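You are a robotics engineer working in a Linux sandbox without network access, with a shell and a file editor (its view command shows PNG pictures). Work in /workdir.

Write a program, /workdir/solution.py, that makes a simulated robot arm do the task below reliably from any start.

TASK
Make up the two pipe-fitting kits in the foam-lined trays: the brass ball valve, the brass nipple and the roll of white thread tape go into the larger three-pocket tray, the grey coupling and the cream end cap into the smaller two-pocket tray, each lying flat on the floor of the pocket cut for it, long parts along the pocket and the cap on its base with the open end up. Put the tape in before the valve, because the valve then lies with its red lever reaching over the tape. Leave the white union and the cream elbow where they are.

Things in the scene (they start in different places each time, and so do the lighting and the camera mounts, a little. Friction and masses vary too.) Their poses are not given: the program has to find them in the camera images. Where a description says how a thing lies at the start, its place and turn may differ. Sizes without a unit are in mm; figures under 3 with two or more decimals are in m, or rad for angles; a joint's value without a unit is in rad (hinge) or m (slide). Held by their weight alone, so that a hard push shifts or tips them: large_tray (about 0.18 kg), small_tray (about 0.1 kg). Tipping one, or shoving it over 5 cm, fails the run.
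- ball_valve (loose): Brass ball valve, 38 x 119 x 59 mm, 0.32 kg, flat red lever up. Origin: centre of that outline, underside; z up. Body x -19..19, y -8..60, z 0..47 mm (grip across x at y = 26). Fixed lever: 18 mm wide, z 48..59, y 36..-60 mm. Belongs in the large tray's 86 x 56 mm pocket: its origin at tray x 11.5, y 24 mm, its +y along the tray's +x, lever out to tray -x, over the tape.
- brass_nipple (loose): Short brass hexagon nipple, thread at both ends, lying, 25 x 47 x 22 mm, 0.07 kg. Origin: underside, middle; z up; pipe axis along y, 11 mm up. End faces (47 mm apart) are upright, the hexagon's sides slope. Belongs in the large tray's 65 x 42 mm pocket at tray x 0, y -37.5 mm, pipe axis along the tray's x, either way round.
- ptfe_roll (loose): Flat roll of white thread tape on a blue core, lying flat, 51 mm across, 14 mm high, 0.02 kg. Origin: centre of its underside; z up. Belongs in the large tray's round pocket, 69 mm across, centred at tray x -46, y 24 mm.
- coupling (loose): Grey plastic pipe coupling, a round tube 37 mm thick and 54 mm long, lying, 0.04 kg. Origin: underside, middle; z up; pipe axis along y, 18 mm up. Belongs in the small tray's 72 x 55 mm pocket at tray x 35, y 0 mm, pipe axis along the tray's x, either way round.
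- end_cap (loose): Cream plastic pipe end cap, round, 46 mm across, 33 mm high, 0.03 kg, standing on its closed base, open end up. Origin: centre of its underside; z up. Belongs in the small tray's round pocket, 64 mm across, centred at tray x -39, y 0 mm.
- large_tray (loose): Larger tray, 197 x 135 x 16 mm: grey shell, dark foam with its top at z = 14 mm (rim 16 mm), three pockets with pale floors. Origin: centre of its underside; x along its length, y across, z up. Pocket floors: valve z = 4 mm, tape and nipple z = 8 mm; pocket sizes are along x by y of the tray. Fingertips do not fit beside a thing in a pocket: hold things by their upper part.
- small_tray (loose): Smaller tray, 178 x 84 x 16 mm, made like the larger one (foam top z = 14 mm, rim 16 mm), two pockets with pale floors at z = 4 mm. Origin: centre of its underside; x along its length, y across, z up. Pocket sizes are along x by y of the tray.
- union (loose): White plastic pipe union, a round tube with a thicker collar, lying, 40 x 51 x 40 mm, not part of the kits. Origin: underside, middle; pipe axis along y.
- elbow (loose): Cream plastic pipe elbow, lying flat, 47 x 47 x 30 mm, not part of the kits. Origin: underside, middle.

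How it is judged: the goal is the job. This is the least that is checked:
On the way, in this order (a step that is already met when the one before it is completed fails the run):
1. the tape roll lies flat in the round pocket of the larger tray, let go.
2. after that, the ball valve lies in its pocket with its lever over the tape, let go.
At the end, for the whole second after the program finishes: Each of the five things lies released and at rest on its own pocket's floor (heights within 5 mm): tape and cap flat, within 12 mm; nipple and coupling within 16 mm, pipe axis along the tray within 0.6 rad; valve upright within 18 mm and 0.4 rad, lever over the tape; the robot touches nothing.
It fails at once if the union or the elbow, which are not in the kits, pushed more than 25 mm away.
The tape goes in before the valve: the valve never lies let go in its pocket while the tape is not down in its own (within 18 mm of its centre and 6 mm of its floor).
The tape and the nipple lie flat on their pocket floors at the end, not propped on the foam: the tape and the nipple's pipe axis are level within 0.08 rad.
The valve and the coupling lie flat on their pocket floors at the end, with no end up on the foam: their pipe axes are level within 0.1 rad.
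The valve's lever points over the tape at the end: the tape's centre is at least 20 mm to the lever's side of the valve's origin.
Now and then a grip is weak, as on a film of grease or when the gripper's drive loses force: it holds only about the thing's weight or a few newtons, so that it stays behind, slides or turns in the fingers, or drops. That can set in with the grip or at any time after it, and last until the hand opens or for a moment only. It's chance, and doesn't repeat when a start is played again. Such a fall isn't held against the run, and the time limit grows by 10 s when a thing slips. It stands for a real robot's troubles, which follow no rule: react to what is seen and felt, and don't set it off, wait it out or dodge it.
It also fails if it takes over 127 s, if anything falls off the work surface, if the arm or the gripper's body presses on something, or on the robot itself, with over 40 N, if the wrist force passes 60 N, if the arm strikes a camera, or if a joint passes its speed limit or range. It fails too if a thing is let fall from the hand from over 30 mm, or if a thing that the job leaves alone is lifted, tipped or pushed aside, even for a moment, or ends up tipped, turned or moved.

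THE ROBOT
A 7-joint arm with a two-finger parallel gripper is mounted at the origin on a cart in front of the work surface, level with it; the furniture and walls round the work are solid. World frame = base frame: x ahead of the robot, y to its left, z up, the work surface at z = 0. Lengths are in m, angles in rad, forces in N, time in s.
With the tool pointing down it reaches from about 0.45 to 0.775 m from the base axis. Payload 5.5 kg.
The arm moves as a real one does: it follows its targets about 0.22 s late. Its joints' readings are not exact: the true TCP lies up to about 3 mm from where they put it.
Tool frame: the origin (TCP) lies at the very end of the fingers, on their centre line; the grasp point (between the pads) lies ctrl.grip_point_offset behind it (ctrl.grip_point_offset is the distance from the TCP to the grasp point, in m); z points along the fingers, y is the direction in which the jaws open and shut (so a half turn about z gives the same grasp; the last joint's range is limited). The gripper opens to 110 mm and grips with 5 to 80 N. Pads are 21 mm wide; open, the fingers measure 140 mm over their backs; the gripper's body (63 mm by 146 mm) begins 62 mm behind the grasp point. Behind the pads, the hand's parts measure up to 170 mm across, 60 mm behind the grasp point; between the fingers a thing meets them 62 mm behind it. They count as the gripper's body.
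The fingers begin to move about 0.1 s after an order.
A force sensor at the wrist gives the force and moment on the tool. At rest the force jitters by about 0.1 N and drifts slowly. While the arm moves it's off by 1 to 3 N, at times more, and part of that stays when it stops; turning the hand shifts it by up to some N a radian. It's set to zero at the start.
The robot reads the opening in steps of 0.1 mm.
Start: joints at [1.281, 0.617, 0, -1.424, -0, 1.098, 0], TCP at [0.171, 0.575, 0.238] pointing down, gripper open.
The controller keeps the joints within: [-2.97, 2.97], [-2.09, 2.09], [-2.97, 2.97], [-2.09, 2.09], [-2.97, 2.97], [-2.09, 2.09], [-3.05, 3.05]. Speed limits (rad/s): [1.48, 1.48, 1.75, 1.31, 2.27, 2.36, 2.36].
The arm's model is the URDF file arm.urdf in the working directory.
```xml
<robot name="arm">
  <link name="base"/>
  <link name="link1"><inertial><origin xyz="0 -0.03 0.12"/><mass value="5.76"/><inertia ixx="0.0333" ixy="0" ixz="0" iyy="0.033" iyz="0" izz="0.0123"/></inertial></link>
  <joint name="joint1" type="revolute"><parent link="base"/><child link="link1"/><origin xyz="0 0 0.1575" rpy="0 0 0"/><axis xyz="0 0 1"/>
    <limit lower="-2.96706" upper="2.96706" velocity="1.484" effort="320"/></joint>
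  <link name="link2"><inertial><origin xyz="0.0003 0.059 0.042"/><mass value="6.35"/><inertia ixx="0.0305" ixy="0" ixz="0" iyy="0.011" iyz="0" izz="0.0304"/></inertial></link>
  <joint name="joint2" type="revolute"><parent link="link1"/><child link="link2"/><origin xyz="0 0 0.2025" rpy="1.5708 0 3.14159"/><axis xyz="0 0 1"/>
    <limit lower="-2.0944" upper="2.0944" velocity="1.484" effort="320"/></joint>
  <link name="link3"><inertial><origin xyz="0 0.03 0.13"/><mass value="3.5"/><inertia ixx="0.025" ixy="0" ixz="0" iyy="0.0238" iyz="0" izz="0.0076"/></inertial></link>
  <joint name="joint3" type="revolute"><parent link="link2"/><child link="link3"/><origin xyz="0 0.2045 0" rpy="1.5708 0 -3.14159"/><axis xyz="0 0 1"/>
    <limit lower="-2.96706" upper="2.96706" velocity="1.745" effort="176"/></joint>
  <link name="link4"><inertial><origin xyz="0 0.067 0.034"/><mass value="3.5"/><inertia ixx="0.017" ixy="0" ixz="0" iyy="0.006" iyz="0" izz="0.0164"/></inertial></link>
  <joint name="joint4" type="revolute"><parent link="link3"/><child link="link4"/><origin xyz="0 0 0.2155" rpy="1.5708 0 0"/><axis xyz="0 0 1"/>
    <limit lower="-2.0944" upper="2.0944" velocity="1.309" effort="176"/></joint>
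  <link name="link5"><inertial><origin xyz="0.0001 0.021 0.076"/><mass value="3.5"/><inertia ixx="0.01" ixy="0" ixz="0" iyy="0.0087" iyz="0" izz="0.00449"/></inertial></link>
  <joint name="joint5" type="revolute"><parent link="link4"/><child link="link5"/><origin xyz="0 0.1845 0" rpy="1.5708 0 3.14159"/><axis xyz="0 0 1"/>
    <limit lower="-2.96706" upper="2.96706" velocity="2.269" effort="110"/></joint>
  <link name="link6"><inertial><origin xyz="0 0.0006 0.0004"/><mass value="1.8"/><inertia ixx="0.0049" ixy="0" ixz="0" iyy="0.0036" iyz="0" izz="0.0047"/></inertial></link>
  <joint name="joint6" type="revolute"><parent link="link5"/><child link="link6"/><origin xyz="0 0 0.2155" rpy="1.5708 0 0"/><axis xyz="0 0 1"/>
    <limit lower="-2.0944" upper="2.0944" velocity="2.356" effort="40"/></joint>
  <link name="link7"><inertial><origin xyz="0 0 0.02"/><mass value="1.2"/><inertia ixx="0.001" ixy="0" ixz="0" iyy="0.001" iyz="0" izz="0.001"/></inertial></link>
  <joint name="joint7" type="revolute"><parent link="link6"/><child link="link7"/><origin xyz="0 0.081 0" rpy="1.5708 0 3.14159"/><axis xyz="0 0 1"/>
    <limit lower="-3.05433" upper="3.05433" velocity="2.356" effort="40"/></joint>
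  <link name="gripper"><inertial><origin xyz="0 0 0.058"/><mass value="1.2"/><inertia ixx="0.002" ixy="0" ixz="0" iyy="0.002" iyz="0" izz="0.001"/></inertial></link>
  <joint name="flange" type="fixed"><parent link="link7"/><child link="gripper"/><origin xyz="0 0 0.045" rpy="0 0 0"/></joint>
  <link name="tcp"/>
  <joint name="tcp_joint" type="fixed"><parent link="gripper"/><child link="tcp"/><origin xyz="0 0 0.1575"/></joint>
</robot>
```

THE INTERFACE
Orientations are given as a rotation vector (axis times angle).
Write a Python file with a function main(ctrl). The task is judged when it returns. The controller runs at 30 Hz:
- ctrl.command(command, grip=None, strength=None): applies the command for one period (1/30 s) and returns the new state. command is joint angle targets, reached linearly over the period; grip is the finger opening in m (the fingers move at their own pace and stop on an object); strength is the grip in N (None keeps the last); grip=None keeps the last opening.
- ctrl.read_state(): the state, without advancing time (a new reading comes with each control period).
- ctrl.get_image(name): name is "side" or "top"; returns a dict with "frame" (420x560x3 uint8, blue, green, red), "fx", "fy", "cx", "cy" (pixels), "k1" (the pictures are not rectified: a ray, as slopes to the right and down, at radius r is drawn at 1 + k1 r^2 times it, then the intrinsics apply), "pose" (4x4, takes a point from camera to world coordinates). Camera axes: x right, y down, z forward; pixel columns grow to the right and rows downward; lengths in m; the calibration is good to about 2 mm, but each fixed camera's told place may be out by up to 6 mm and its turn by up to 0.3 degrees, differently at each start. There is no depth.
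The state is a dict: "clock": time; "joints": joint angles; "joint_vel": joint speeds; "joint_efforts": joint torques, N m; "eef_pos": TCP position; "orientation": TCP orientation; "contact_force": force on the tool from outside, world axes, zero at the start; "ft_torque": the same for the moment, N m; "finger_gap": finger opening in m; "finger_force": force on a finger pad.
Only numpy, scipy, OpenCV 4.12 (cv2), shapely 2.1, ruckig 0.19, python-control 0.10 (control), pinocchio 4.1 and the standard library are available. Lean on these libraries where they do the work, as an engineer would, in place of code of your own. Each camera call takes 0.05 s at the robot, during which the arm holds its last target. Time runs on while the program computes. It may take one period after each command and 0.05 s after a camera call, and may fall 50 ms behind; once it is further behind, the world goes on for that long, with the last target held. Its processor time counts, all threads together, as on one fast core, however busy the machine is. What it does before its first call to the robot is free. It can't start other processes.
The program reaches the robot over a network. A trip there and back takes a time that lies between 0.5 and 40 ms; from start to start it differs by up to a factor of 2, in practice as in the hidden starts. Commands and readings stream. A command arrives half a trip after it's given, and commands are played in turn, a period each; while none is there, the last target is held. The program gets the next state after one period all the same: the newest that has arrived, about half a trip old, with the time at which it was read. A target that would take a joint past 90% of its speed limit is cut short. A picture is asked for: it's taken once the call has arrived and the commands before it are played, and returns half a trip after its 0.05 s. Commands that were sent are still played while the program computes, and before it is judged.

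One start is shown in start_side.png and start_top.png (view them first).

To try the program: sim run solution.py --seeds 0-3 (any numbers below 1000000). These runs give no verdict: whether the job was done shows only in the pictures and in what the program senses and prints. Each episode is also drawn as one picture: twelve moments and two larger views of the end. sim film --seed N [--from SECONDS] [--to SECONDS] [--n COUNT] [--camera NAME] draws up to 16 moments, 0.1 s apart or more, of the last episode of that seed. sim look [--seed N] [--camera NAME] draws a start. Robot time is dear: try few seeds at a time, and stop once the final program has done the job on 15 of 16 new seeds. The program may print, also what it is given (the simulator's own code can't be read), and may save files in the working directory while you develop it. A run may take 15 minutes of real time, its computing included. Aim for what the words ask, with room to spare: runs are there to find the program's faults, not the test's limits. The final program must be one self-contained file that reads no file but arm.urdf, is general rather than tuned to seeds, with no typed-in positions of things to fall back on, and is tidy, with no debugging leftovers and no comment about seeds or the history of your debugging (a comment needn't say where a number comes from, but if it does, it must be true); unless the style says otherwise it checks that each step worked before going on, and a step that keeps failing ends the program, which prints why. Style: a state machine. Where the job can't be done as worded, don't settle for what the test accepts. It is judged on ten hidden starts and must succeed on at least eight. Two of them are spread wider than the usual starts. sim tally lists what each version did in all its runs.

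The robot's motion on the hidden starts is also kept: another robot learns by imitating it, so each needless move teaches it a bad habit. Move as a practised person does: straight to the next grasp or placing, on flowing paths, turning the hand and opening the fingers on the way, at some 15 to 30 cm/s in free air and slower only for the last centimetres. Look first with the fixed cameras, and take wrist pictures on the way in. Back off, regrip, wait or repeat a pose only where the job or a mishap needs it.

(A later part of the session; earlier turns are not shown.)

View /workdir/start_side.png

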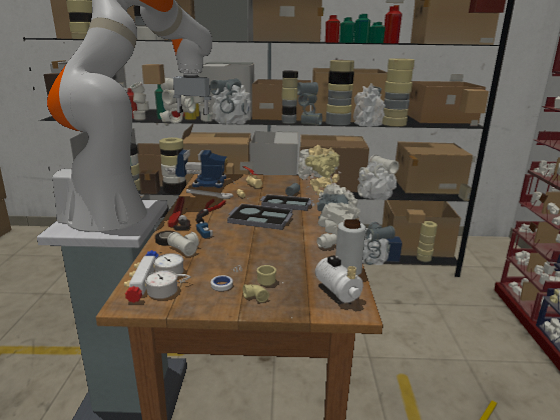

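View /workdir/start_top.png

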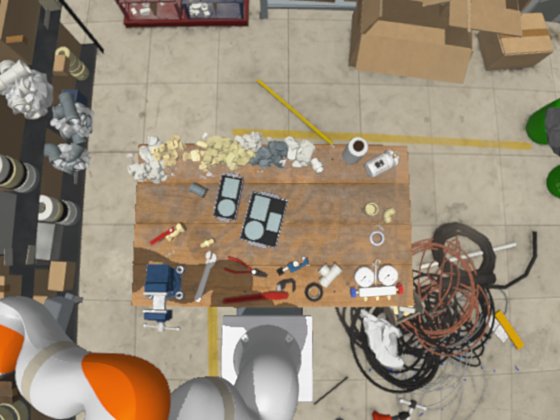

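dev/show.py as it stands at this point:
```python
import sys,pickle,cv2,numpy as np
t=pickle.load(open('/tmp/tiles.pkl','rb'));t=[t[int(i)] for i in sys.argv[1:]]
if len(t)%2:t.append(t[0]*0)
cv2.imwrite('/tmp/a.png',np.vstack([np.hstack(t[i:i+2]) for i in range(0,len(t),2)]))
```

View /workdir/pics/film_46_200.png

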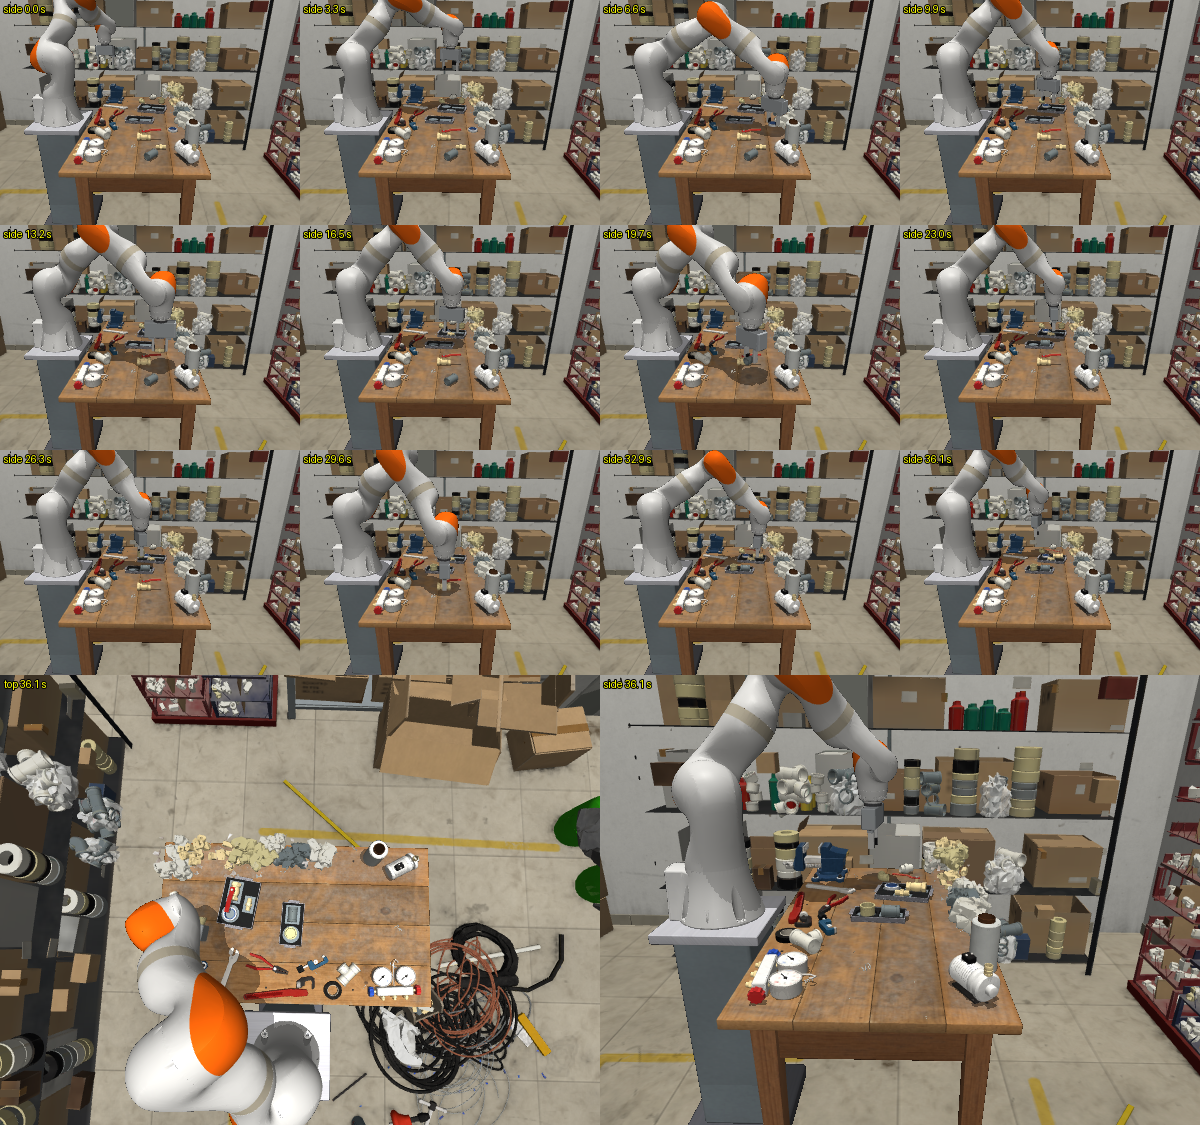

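```bash
cd /workdir && cat > dev/ends.py <<'EOF'
import sys,glob,cv2,numpy as np,os
o=[]
for s in sys.argv[1:]:
    f=max(glob.glob('pics/film_*_%s.png'%s),key=os.path.getmtime);im=cv2.imread(f)
    a=cv2.resize(im[675+165:675+300,170:410],None,fx=4,fy=4,interpolation=cv2.INTER_CUBIC);cv2.putText(a,s,(5,30),0,1,(0,0,255),2);o.append(a)
while len(o)%2:o.append(o[0]*0)
cv2.imwrite('/tmp/a.png',np.vstack([np.hstack(o[i:i+2]) for i in range(0,len(o),2)]))
EOF
python3 dev/ends.py 200 201 202 203
```

View /tmp/a.png

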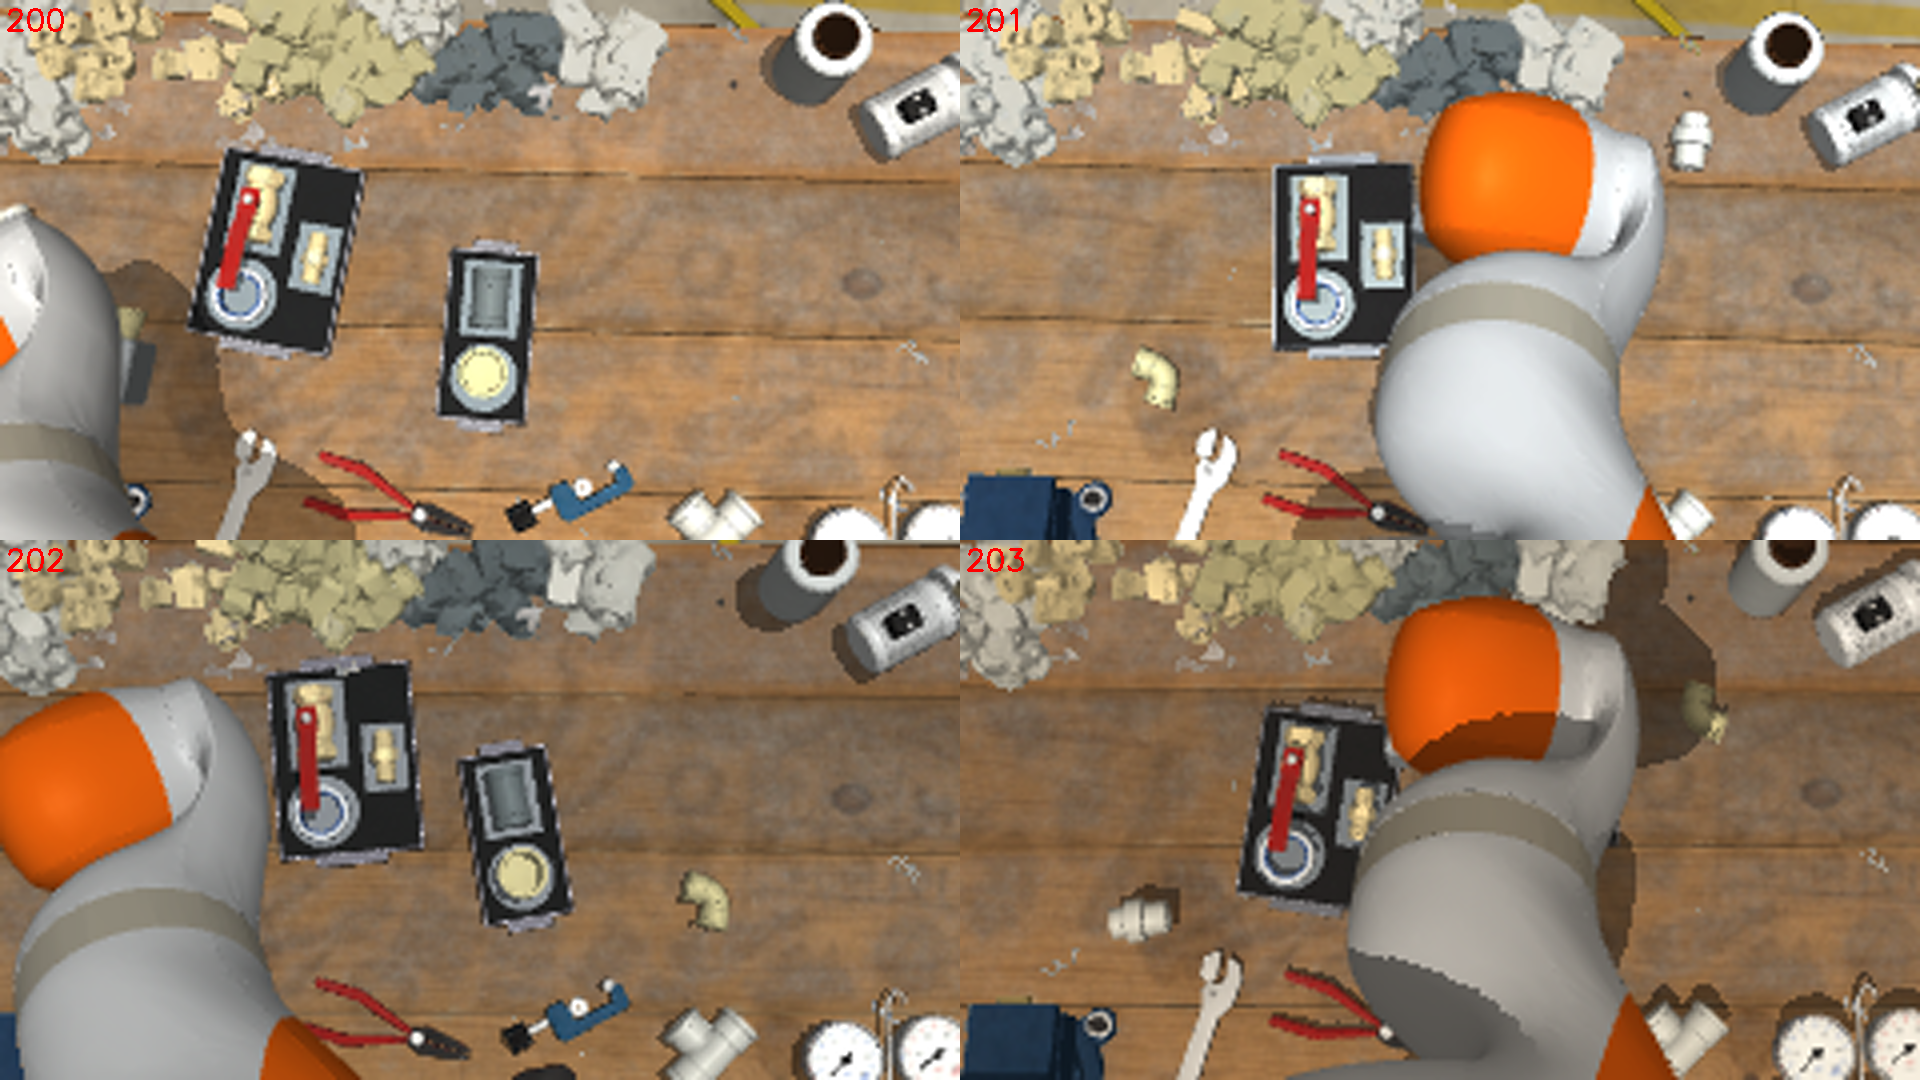

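```bash
cd /workdir && cat > dev/ends.py <<'EOF'
import sys,glob,cv2,numpy as np,os
o=[]
for s in sys.argv[1:]:
    f=max(glob.glob('pics/film_*_%s.png'%s),key=os.path.getmtime);im=cv2.imread(f)
    a=cv2.resize(im[675+165:675+295,190:390],None,fx=3,fy=3,interpolation=cv2.INTER_CUBIC);cv2.putText(a,s,(5,30),0,1,(0,0,255),2)
    b=cv2.resize(im[675+190:675+320,820:960],None,fx=3,fy=3,interpolation=cv2.INTER_CUBIC);o.append(np.hstack([a,b]))
while len(o)%2:o.append(o[0]*0)
cv2.imwrite('/tmp/a.png',np.vstack([np.hstack(o[i:i+2]) for i in range(0,len(o),2)]))
EOF
sim run solution.py --seeds 204-209 | grep -v drawn; python3 dev/ends.py 201 203 204 205 206 207 208 209
```

View /tmp/a.png

```text
seed 204: ran (36.38 s, 0.49 s of it while the program computed)
  peaks (forces smoothed over 0.04 s; joint_speed as a share of its limit): {'wrist_N': 5.52, 'joint_speed': 0.61}
  printed:
      4.5 s: the grip on the tape is weak: gripping again
      5.6 s: the grip on the tape is weak: gripping again
     23.3 s: the grip on the nipple is weak: gripping again
     35.0 s: both kits are made up
seed 205: ran (27.57 s, 0.39 s of it while the program computed)
  peaks (forces smoothed over 0.04 s; joint_speed as a share of its limit): {'wrist_N': 6.08, 'joint_speed': 0.74}
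  printed:
     26.2 s: both kits are made up
seed 206: ran (29.11 s, 0.45 s of it while the program computed)
  peaks (forces smoothed over 0.04 s; joint_speed as a share of its limit): {'wrist_N': 5.62, 'joint_speed': 0.72}
  printed:
     27.8 s: both kits are made up
seed 207: ran (33.43 s, 0.66 s of it while the program computed)
  peaks (forces smoothed over 0.04 s; joint_speed as a share of its limit): {'wrist_N': 4.62, 'joint_speed': 0.8}
  printed:
     31.8 s: both kits are made up
seed 208: ran (33.25 s, 0.38 s of it while the program computed)
  peaks (forces smoothed over 0.04 s; joint_speed as a share of its limit): {'wrist_N': 5.63, 'joint_speed': 0.57}
  printed:
      9.0 s: the grip on the tape is weak: gripping again
     10.1 s: the grip on the tape is weak: gripping again
     31.9 s: both kits are made up
seed 209: ran (31.17 s, 0.28 s of it while the program computed)
  peaks (forces smoothed over 0.04 s; joint_speed as a share of its limit): {'wrist_N': 6.1, 'joint_speed': 0.63}
  printed:
     29.8 s: both kits are made up
6 run
```

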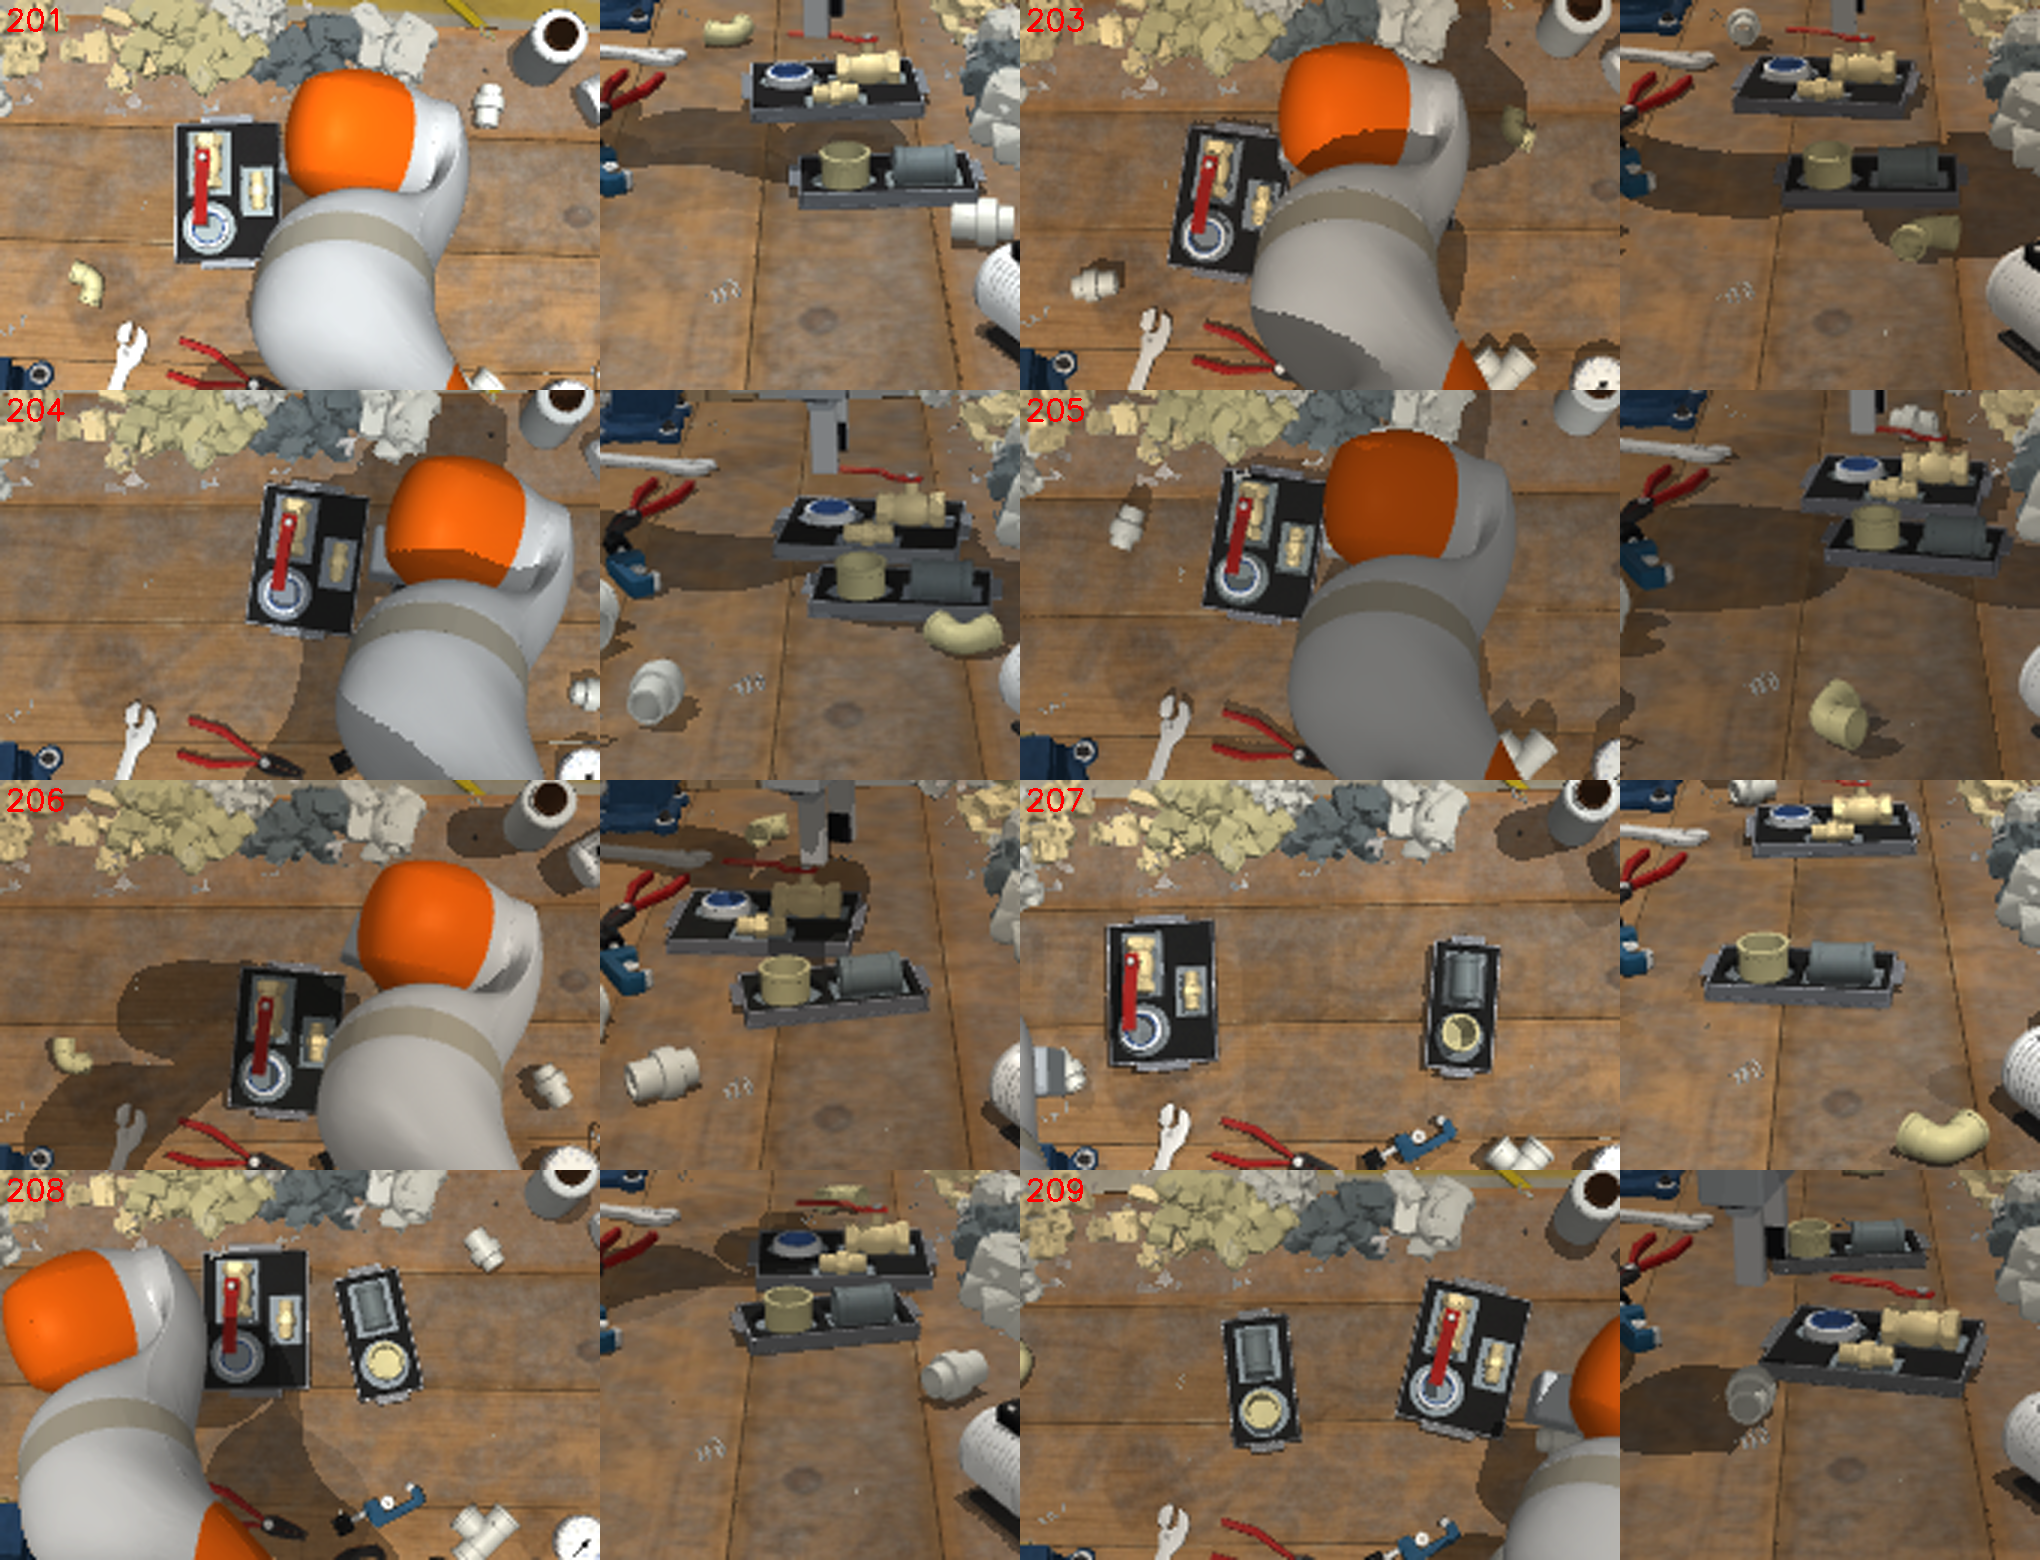

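```bash
cd /workdir && cat solution.py dev/trace.py > dev/run.py; sim run dev/run.py --seeds 204 | tee /tmp/o.txt; cat dev/lg.py
```

```text
seed 204: ran (33.11 s, 0.48 s of it while the program computed)
  peaks (forces smoothed over 0.04 s; joint_speed as a share of its limit): {'wrist_N': 5.52, 'joint_speed': 0.61}
  printed:
      4.1 tape m0.50 [0.657 0.208 0.007 0.524] [0.514 0.024 0.019 0.524] open 95 gap 49.2 cost 2.4
       check tape True m0.63 [-0.2  0.1] turn 0.00
      9.1 coupling m0.84 [ 0.464 -0.266  0.012 -1.384] [ 0.616 -0.163  0.018 -0.117] open 61 gap 36.2 cost 2.4
       check coupling True m0.82 [-1.7  0. ] turn 0.03
     14.4 end cap m0.88 [0.484 0.282 0.015 0.   ] [ 0.543 -0.155  0.021  0.   ] open 70 gap 45.1 cost 0.7
       check end cap True m0.86 [-0.9  2.8] turn 0.00
     20.8 nipple m0.83 [ 0.526  0.37   0.009 -0.636] [ 0.551 -0.043  0.019 -1.707] open 71 gap 46.9 cost 1.7
       check nipple True m0.75 [0.3 1.1] turn -0.01
     26.9 valve m0.76 [ 0.451 -0.481  0.013 -0.283] [ 0.597  0.012  0.019 -0.136] open 62 gap 36.9 cost 2.1
       check valve True m0.70 [-0.3 -1.4] turn -0.00
     31.8 s: both kits are made up
    log 63013
seed 204 drawn, picture: /workdir/pics/film_53_204.png
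1 run
import sys,pickle,numpy as np
np.set_printoptions(precision=1,suppress=True,linewidth=200)
L=pickle.load(open('logs/%s.pkl'%sys.argv[1],'rb'));S=L['states'];a,b=map(float,sys.argv[2:4]);st=int(sys.argv[4]) if len(sys.argv)>4 else 1
for p,s in list(zip(S,S[1:]))[::st]:
    if a<=s['clock']<=b: print('%.2f'%s['clock'],s['eef_pos']*1e3,'v%.0f'%(np.linalg.norm(s['eef_pos']-p['eef_pos'])*3e4),s['contact_force'],'gap %.1f ff %.1f'%(s['finger_gap']*1e3,s['finger_force']))
```

```bash
cd /workdir && sim run solution.py --seeds 210-215 | grep -v drawn; python3 dev/ends.py 210 211 212 213 214 215
```

View /tmp/a.png

```text
seed 210: ran (31.79 s, 0.66 s of it while the program computed)
  peaks (forces smoothed over 0.04 s; joint_speed as a share of its limit): {'wrist_N': 4.52, 'joint_speed': 0.8}
  printed:
     30.4 s: both kits are made up
seed 211: ran (33.64 s, 1.28 s of it while the program computed)
  peaks (forces smoothed over 0.04 s; joint_speed as a share of its limit): {'wrist_N': 4.65, 'joint_speed': 0.74}
  printed:
      4.5 s: the grip on the coupling is weak: gripping again
      5.6 s: the grip on the coupling is weak: gripping again
     17.2 s: the grip on the end cap is weak: gripping again
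     32.3 s: both kits are made up
seed 212: ran (34.47 s, 1.34 s of it while the program computed)
  peaks (forces smoothed over 0.04 s; joint_speed as a share of its limit): {'wrist_N': 5.72, 'joint_speed': 0.71}
  printed:
     33.1 s: both kits are made up
seed 213: ran (30.98 s, 1.01 s of it while the program computed)
  peaks (forces smoothed over 0.04 s; joint_speed as a share of its limit): {'wrist_N': 43.32, 'joint_speed': 0.62}
  printed:
     29.6 s: both kits are made up
seed 214: ran (29.24 s, 0.18 s of it while the program computed)
  peaks (forces smoothed over 0.04 s; joint_speed as a share of its limit): {'wrist_N': 4.84, 'joint_speed': 0.78}
  printed:
     27.9 s: both kits are made up
seed 215: ran (31.27 s, 0.24 s of it while the program computed)
  peaks (forces smoothed over 0.04 s; joint_speed as a share of its limit): {'wrist_N': 27.32, 'joint_speed': 0.59}
  printed:
     29.9 s: both kits are made up
6 run
```

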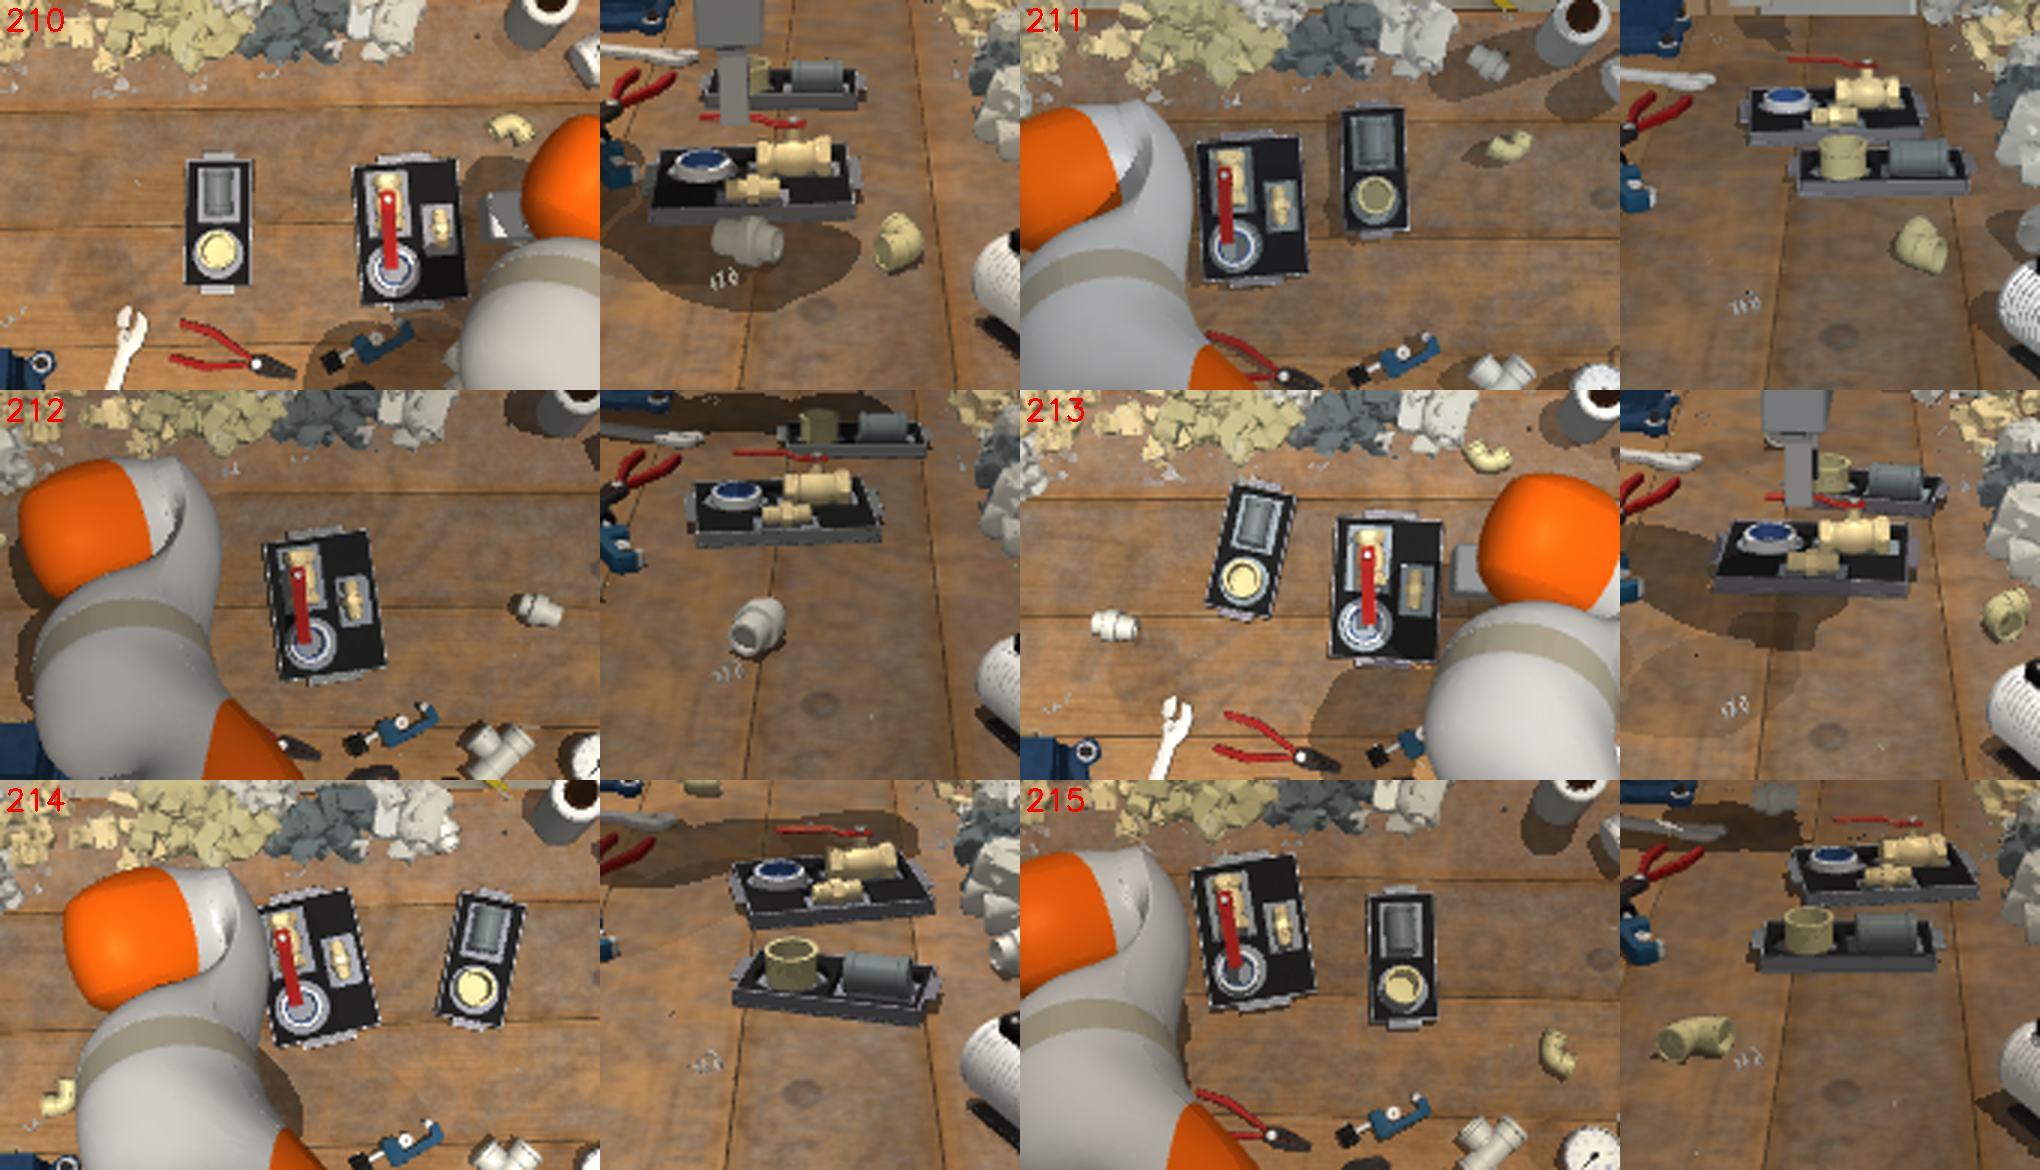

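```bash
cd /workdir && sim run dev/run.py --seeds 213 | tee /tmp/o1.txt;  sim run dev/run.py --seeds 215 | tee /tmp/o2.txt; sim tally | tail -5
```

```text
seed 213: ran (31.67 s, 0.62 s of it while the program computed)
  peaks (forces smoothed over 0.04 s; joint_speed as a share of its limit): {'wrist_N': 4.93, 'joint_speed': 0.62}
  printed:
      3.9 nipple m0.82 [0.62  0.324 0.009 0.018] [ 0.51  -0.095  0.019  1.519] open 71 gap 46.9 cost 2.6
       check nipple True m0.69 [-1.9 -0.3] turn -0.01
      9.2 tape m0.69 [ 0.611 -0.337  0.007 -0.262] [ 0.467 -0.031  0.019 -0.262] open 75 gap 49.7 cost 1.5
       move Stop.GAVE_OUT 9.5833 [ 0.611 -0.337  0.013 -0.262] goal [ 0.467 -0.031  0.019 -0.262] gap 0.05643
      9.6 s: the grip on the tape is weak: gripping again
     10.3 tape m0.69 [ 0.611 -0.337  0.007 -0.262] [ 0.467 -0.031  0.019 -0.262] open 75 gap 49.5 cost 1.5
       check tape True m0.58 [-0.4  0.1] turn 0.00
     15.3 coupling m0.81 [ 0.471 -0.323  0.013 -1.552] [ 0.595  0.104  0.019 -1.769] open 78 gap 54.5 cost 2.9
       check coupling True m0.73 [-0.3 -3.5] turn 0.02
     20.5 end cap m0.88 [ 0.603  0.227  0.015 -0.785] [ 0.522  0.119  0.021 -0.785] open 70 gap 45.3 cost 1.1
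       check end cap True m0.87 [-0.4 -0.1] turn 0.00
     26.0 valve m0.66 [ 0.541 -0.419  0.013 -0.601] [ 0.551 -0.036  0.019 -0.052] open 62 gap 36.9 cost 2.1
       check valve True m0.67 [-0.4 -0.9] turn -0.01
     30.3 s: both kits are made up
    log 80206
seed 213 drawn, picture: /workdir/pics/film_60_213.png
1 run
seed 215: ran (31.35 s, 0.49 s of it while the program computed)
  peaks (forces smoothed over 0.04 s; joint_speed as a share of its limit): {'wrist_N': 5.09, 'joint_speed': 0.59}
  printed:
      3.7 coupling m0.83 [0.621 0.335 0.011 1.156] [ 0.562 -0.109  0.018  0.04 ] open 61 gap 36.4 cost 1.5
       check coupling True m0.70 [-2.1 -2.3] turn -0.06
      8.7 tape m0.68 [ 0.51  -0.239  0.007  0.   ] [0.507 0.091 0.019 0.   ] open 75 gap 49.7 cost 0.6
       check tape True m0.66 [-1.5 -0.8] turn 0.00
     13.9 end cap m0.87 [0.501 0.393 0.015 0.   ] [ 0.488 -0.112  0.021  0.   ] open 70 gap 45.1 cost 0.6
       check end cap True m0.87 [-1.2  3.9] turn 0.00
     19.6 nipple m0.82 [ 0.555 -0.376  0.009  0.833] [0.564 0.039 0.019 1.747] open 71 gap 46.9 cost 1.7
       check nipple True m0.79 [-0.2 -0.5] turn -0.00
     25.7 valve m0.73 [ 0.597 -0.305  0.013 -1.034] [0.59  0.106 0.019 0.176] open 62 gap 36.9 cost 3.8
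       check valve True m0.72 [-1.5 -0.3] turn -0.02
     30.0 s: both kits are made up
    log 80873
seed 215 drawn, picture: /workdir/pics/film_61_215.png
1 run
version 10, dev/run2.py: 3 runs, on seeds 6,9,13; peak wrist force 34 N, highest fall 10 mm, largest shift of a thing to be left alone 0 mm
version 11, dev/run2.py: 4 runs, on seeds 6,9,14,16; peak wrist force 64 N, highest fall 18 mm, largest shift of a thing to be left alone 0 mm
version 12, dev/run.py: 1 runs, on seeds 23; peak wrist force 5 N, highest fall 1 mm, largest shift of a thing to be left alone 0 mm
version 13, solution.py as it stands: 16 runs, on seeds 200-215; peak wrist force 43 N, highest fall 1 mm, largest shift of a thing to be left alone 2 mm
version 14, dev/run.py: 3 runs, on seeds 204,213,215; peak wrist force 6 N, highest fall 1 mm, largest shift of a thing to be left alone 2 mm
```

```bash
cd /workdir && ls -t pics/film_*_21[35].png; python3 - <<'EOF'
import cv2,glob,os,numpy as np
rows=[]
for s,(tx,ty),(sx,sy) in (('213',(313,905),(885,915)),('215',(275,885),(915,885))):
    r=[]
    for f in sorted(glob.glob('pics/film_*_%s.png'%s),key=os.path.getmtime):
        im=cv2.imread(f)
        r+=[cv2.resize(im[y-40:y+40,x-40:x+40],None,fx=6,fy=6,interpolation=cv2.INTER_CUBIC) for x,y in ((tx,ty),(sx,sy))]
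    rows.append(np.hstack(r))
cv2.imwrite('/tmp/a.png',np.vstack(rows))
EOF
grep -n -i -E "seed|debug|todo|pickle|open\(" solution.py; python3 - <<'EOF'
import ast,re
s=open('/workdir/solution.py').read();t=ast.parse(s)
n=set()
for x in ast.walk(t):
    if isinstance(x,(ast.FunctionDef,ast.ClassDef)):n.add(x.name)
    if isinstance(x,ast.alias):n.add(x.asname or x.name)
    if isinstance(x,ast.Name) and isinstance(x.ctx,ast.Store):n.add(x.id)
    if isinstance(x,ast.Attribute) and isinstance(x.ctx,ast.Store):n.add(x.attr)
print([k for k in n if len(re.findall(r'\b%s\b'%k,s))<2])
EOF
```

View /tmp/a.png

```text
pics/film_61_215.png
pics/film_60_213.png
pics/film_59_215.png
pics/film_59_213.png
['inspect', 'target_velocity', 'max_acceleration', 'set_down', 'max_velocity', 'current_position', 'carry', 'current_velocity', 'release', 'max_jerk', 'regrip', 'survey', 'target_position', 'grasp', 'main', 'choose']
```

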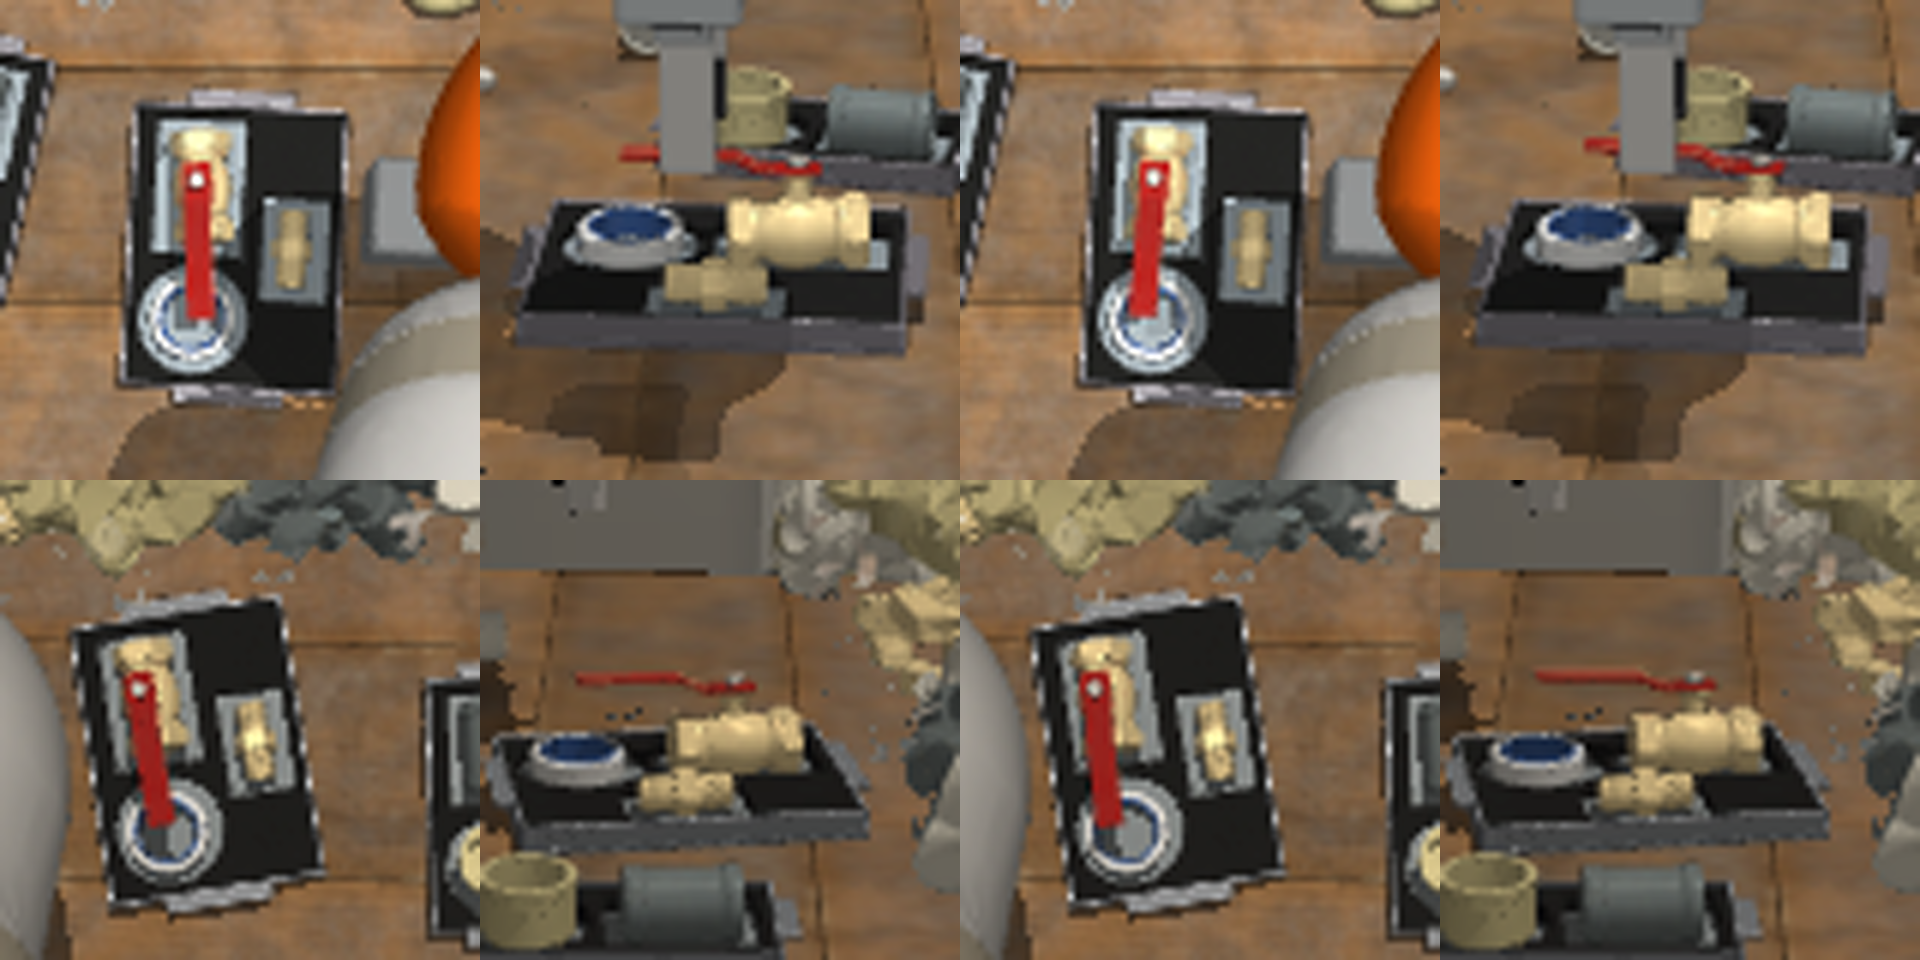

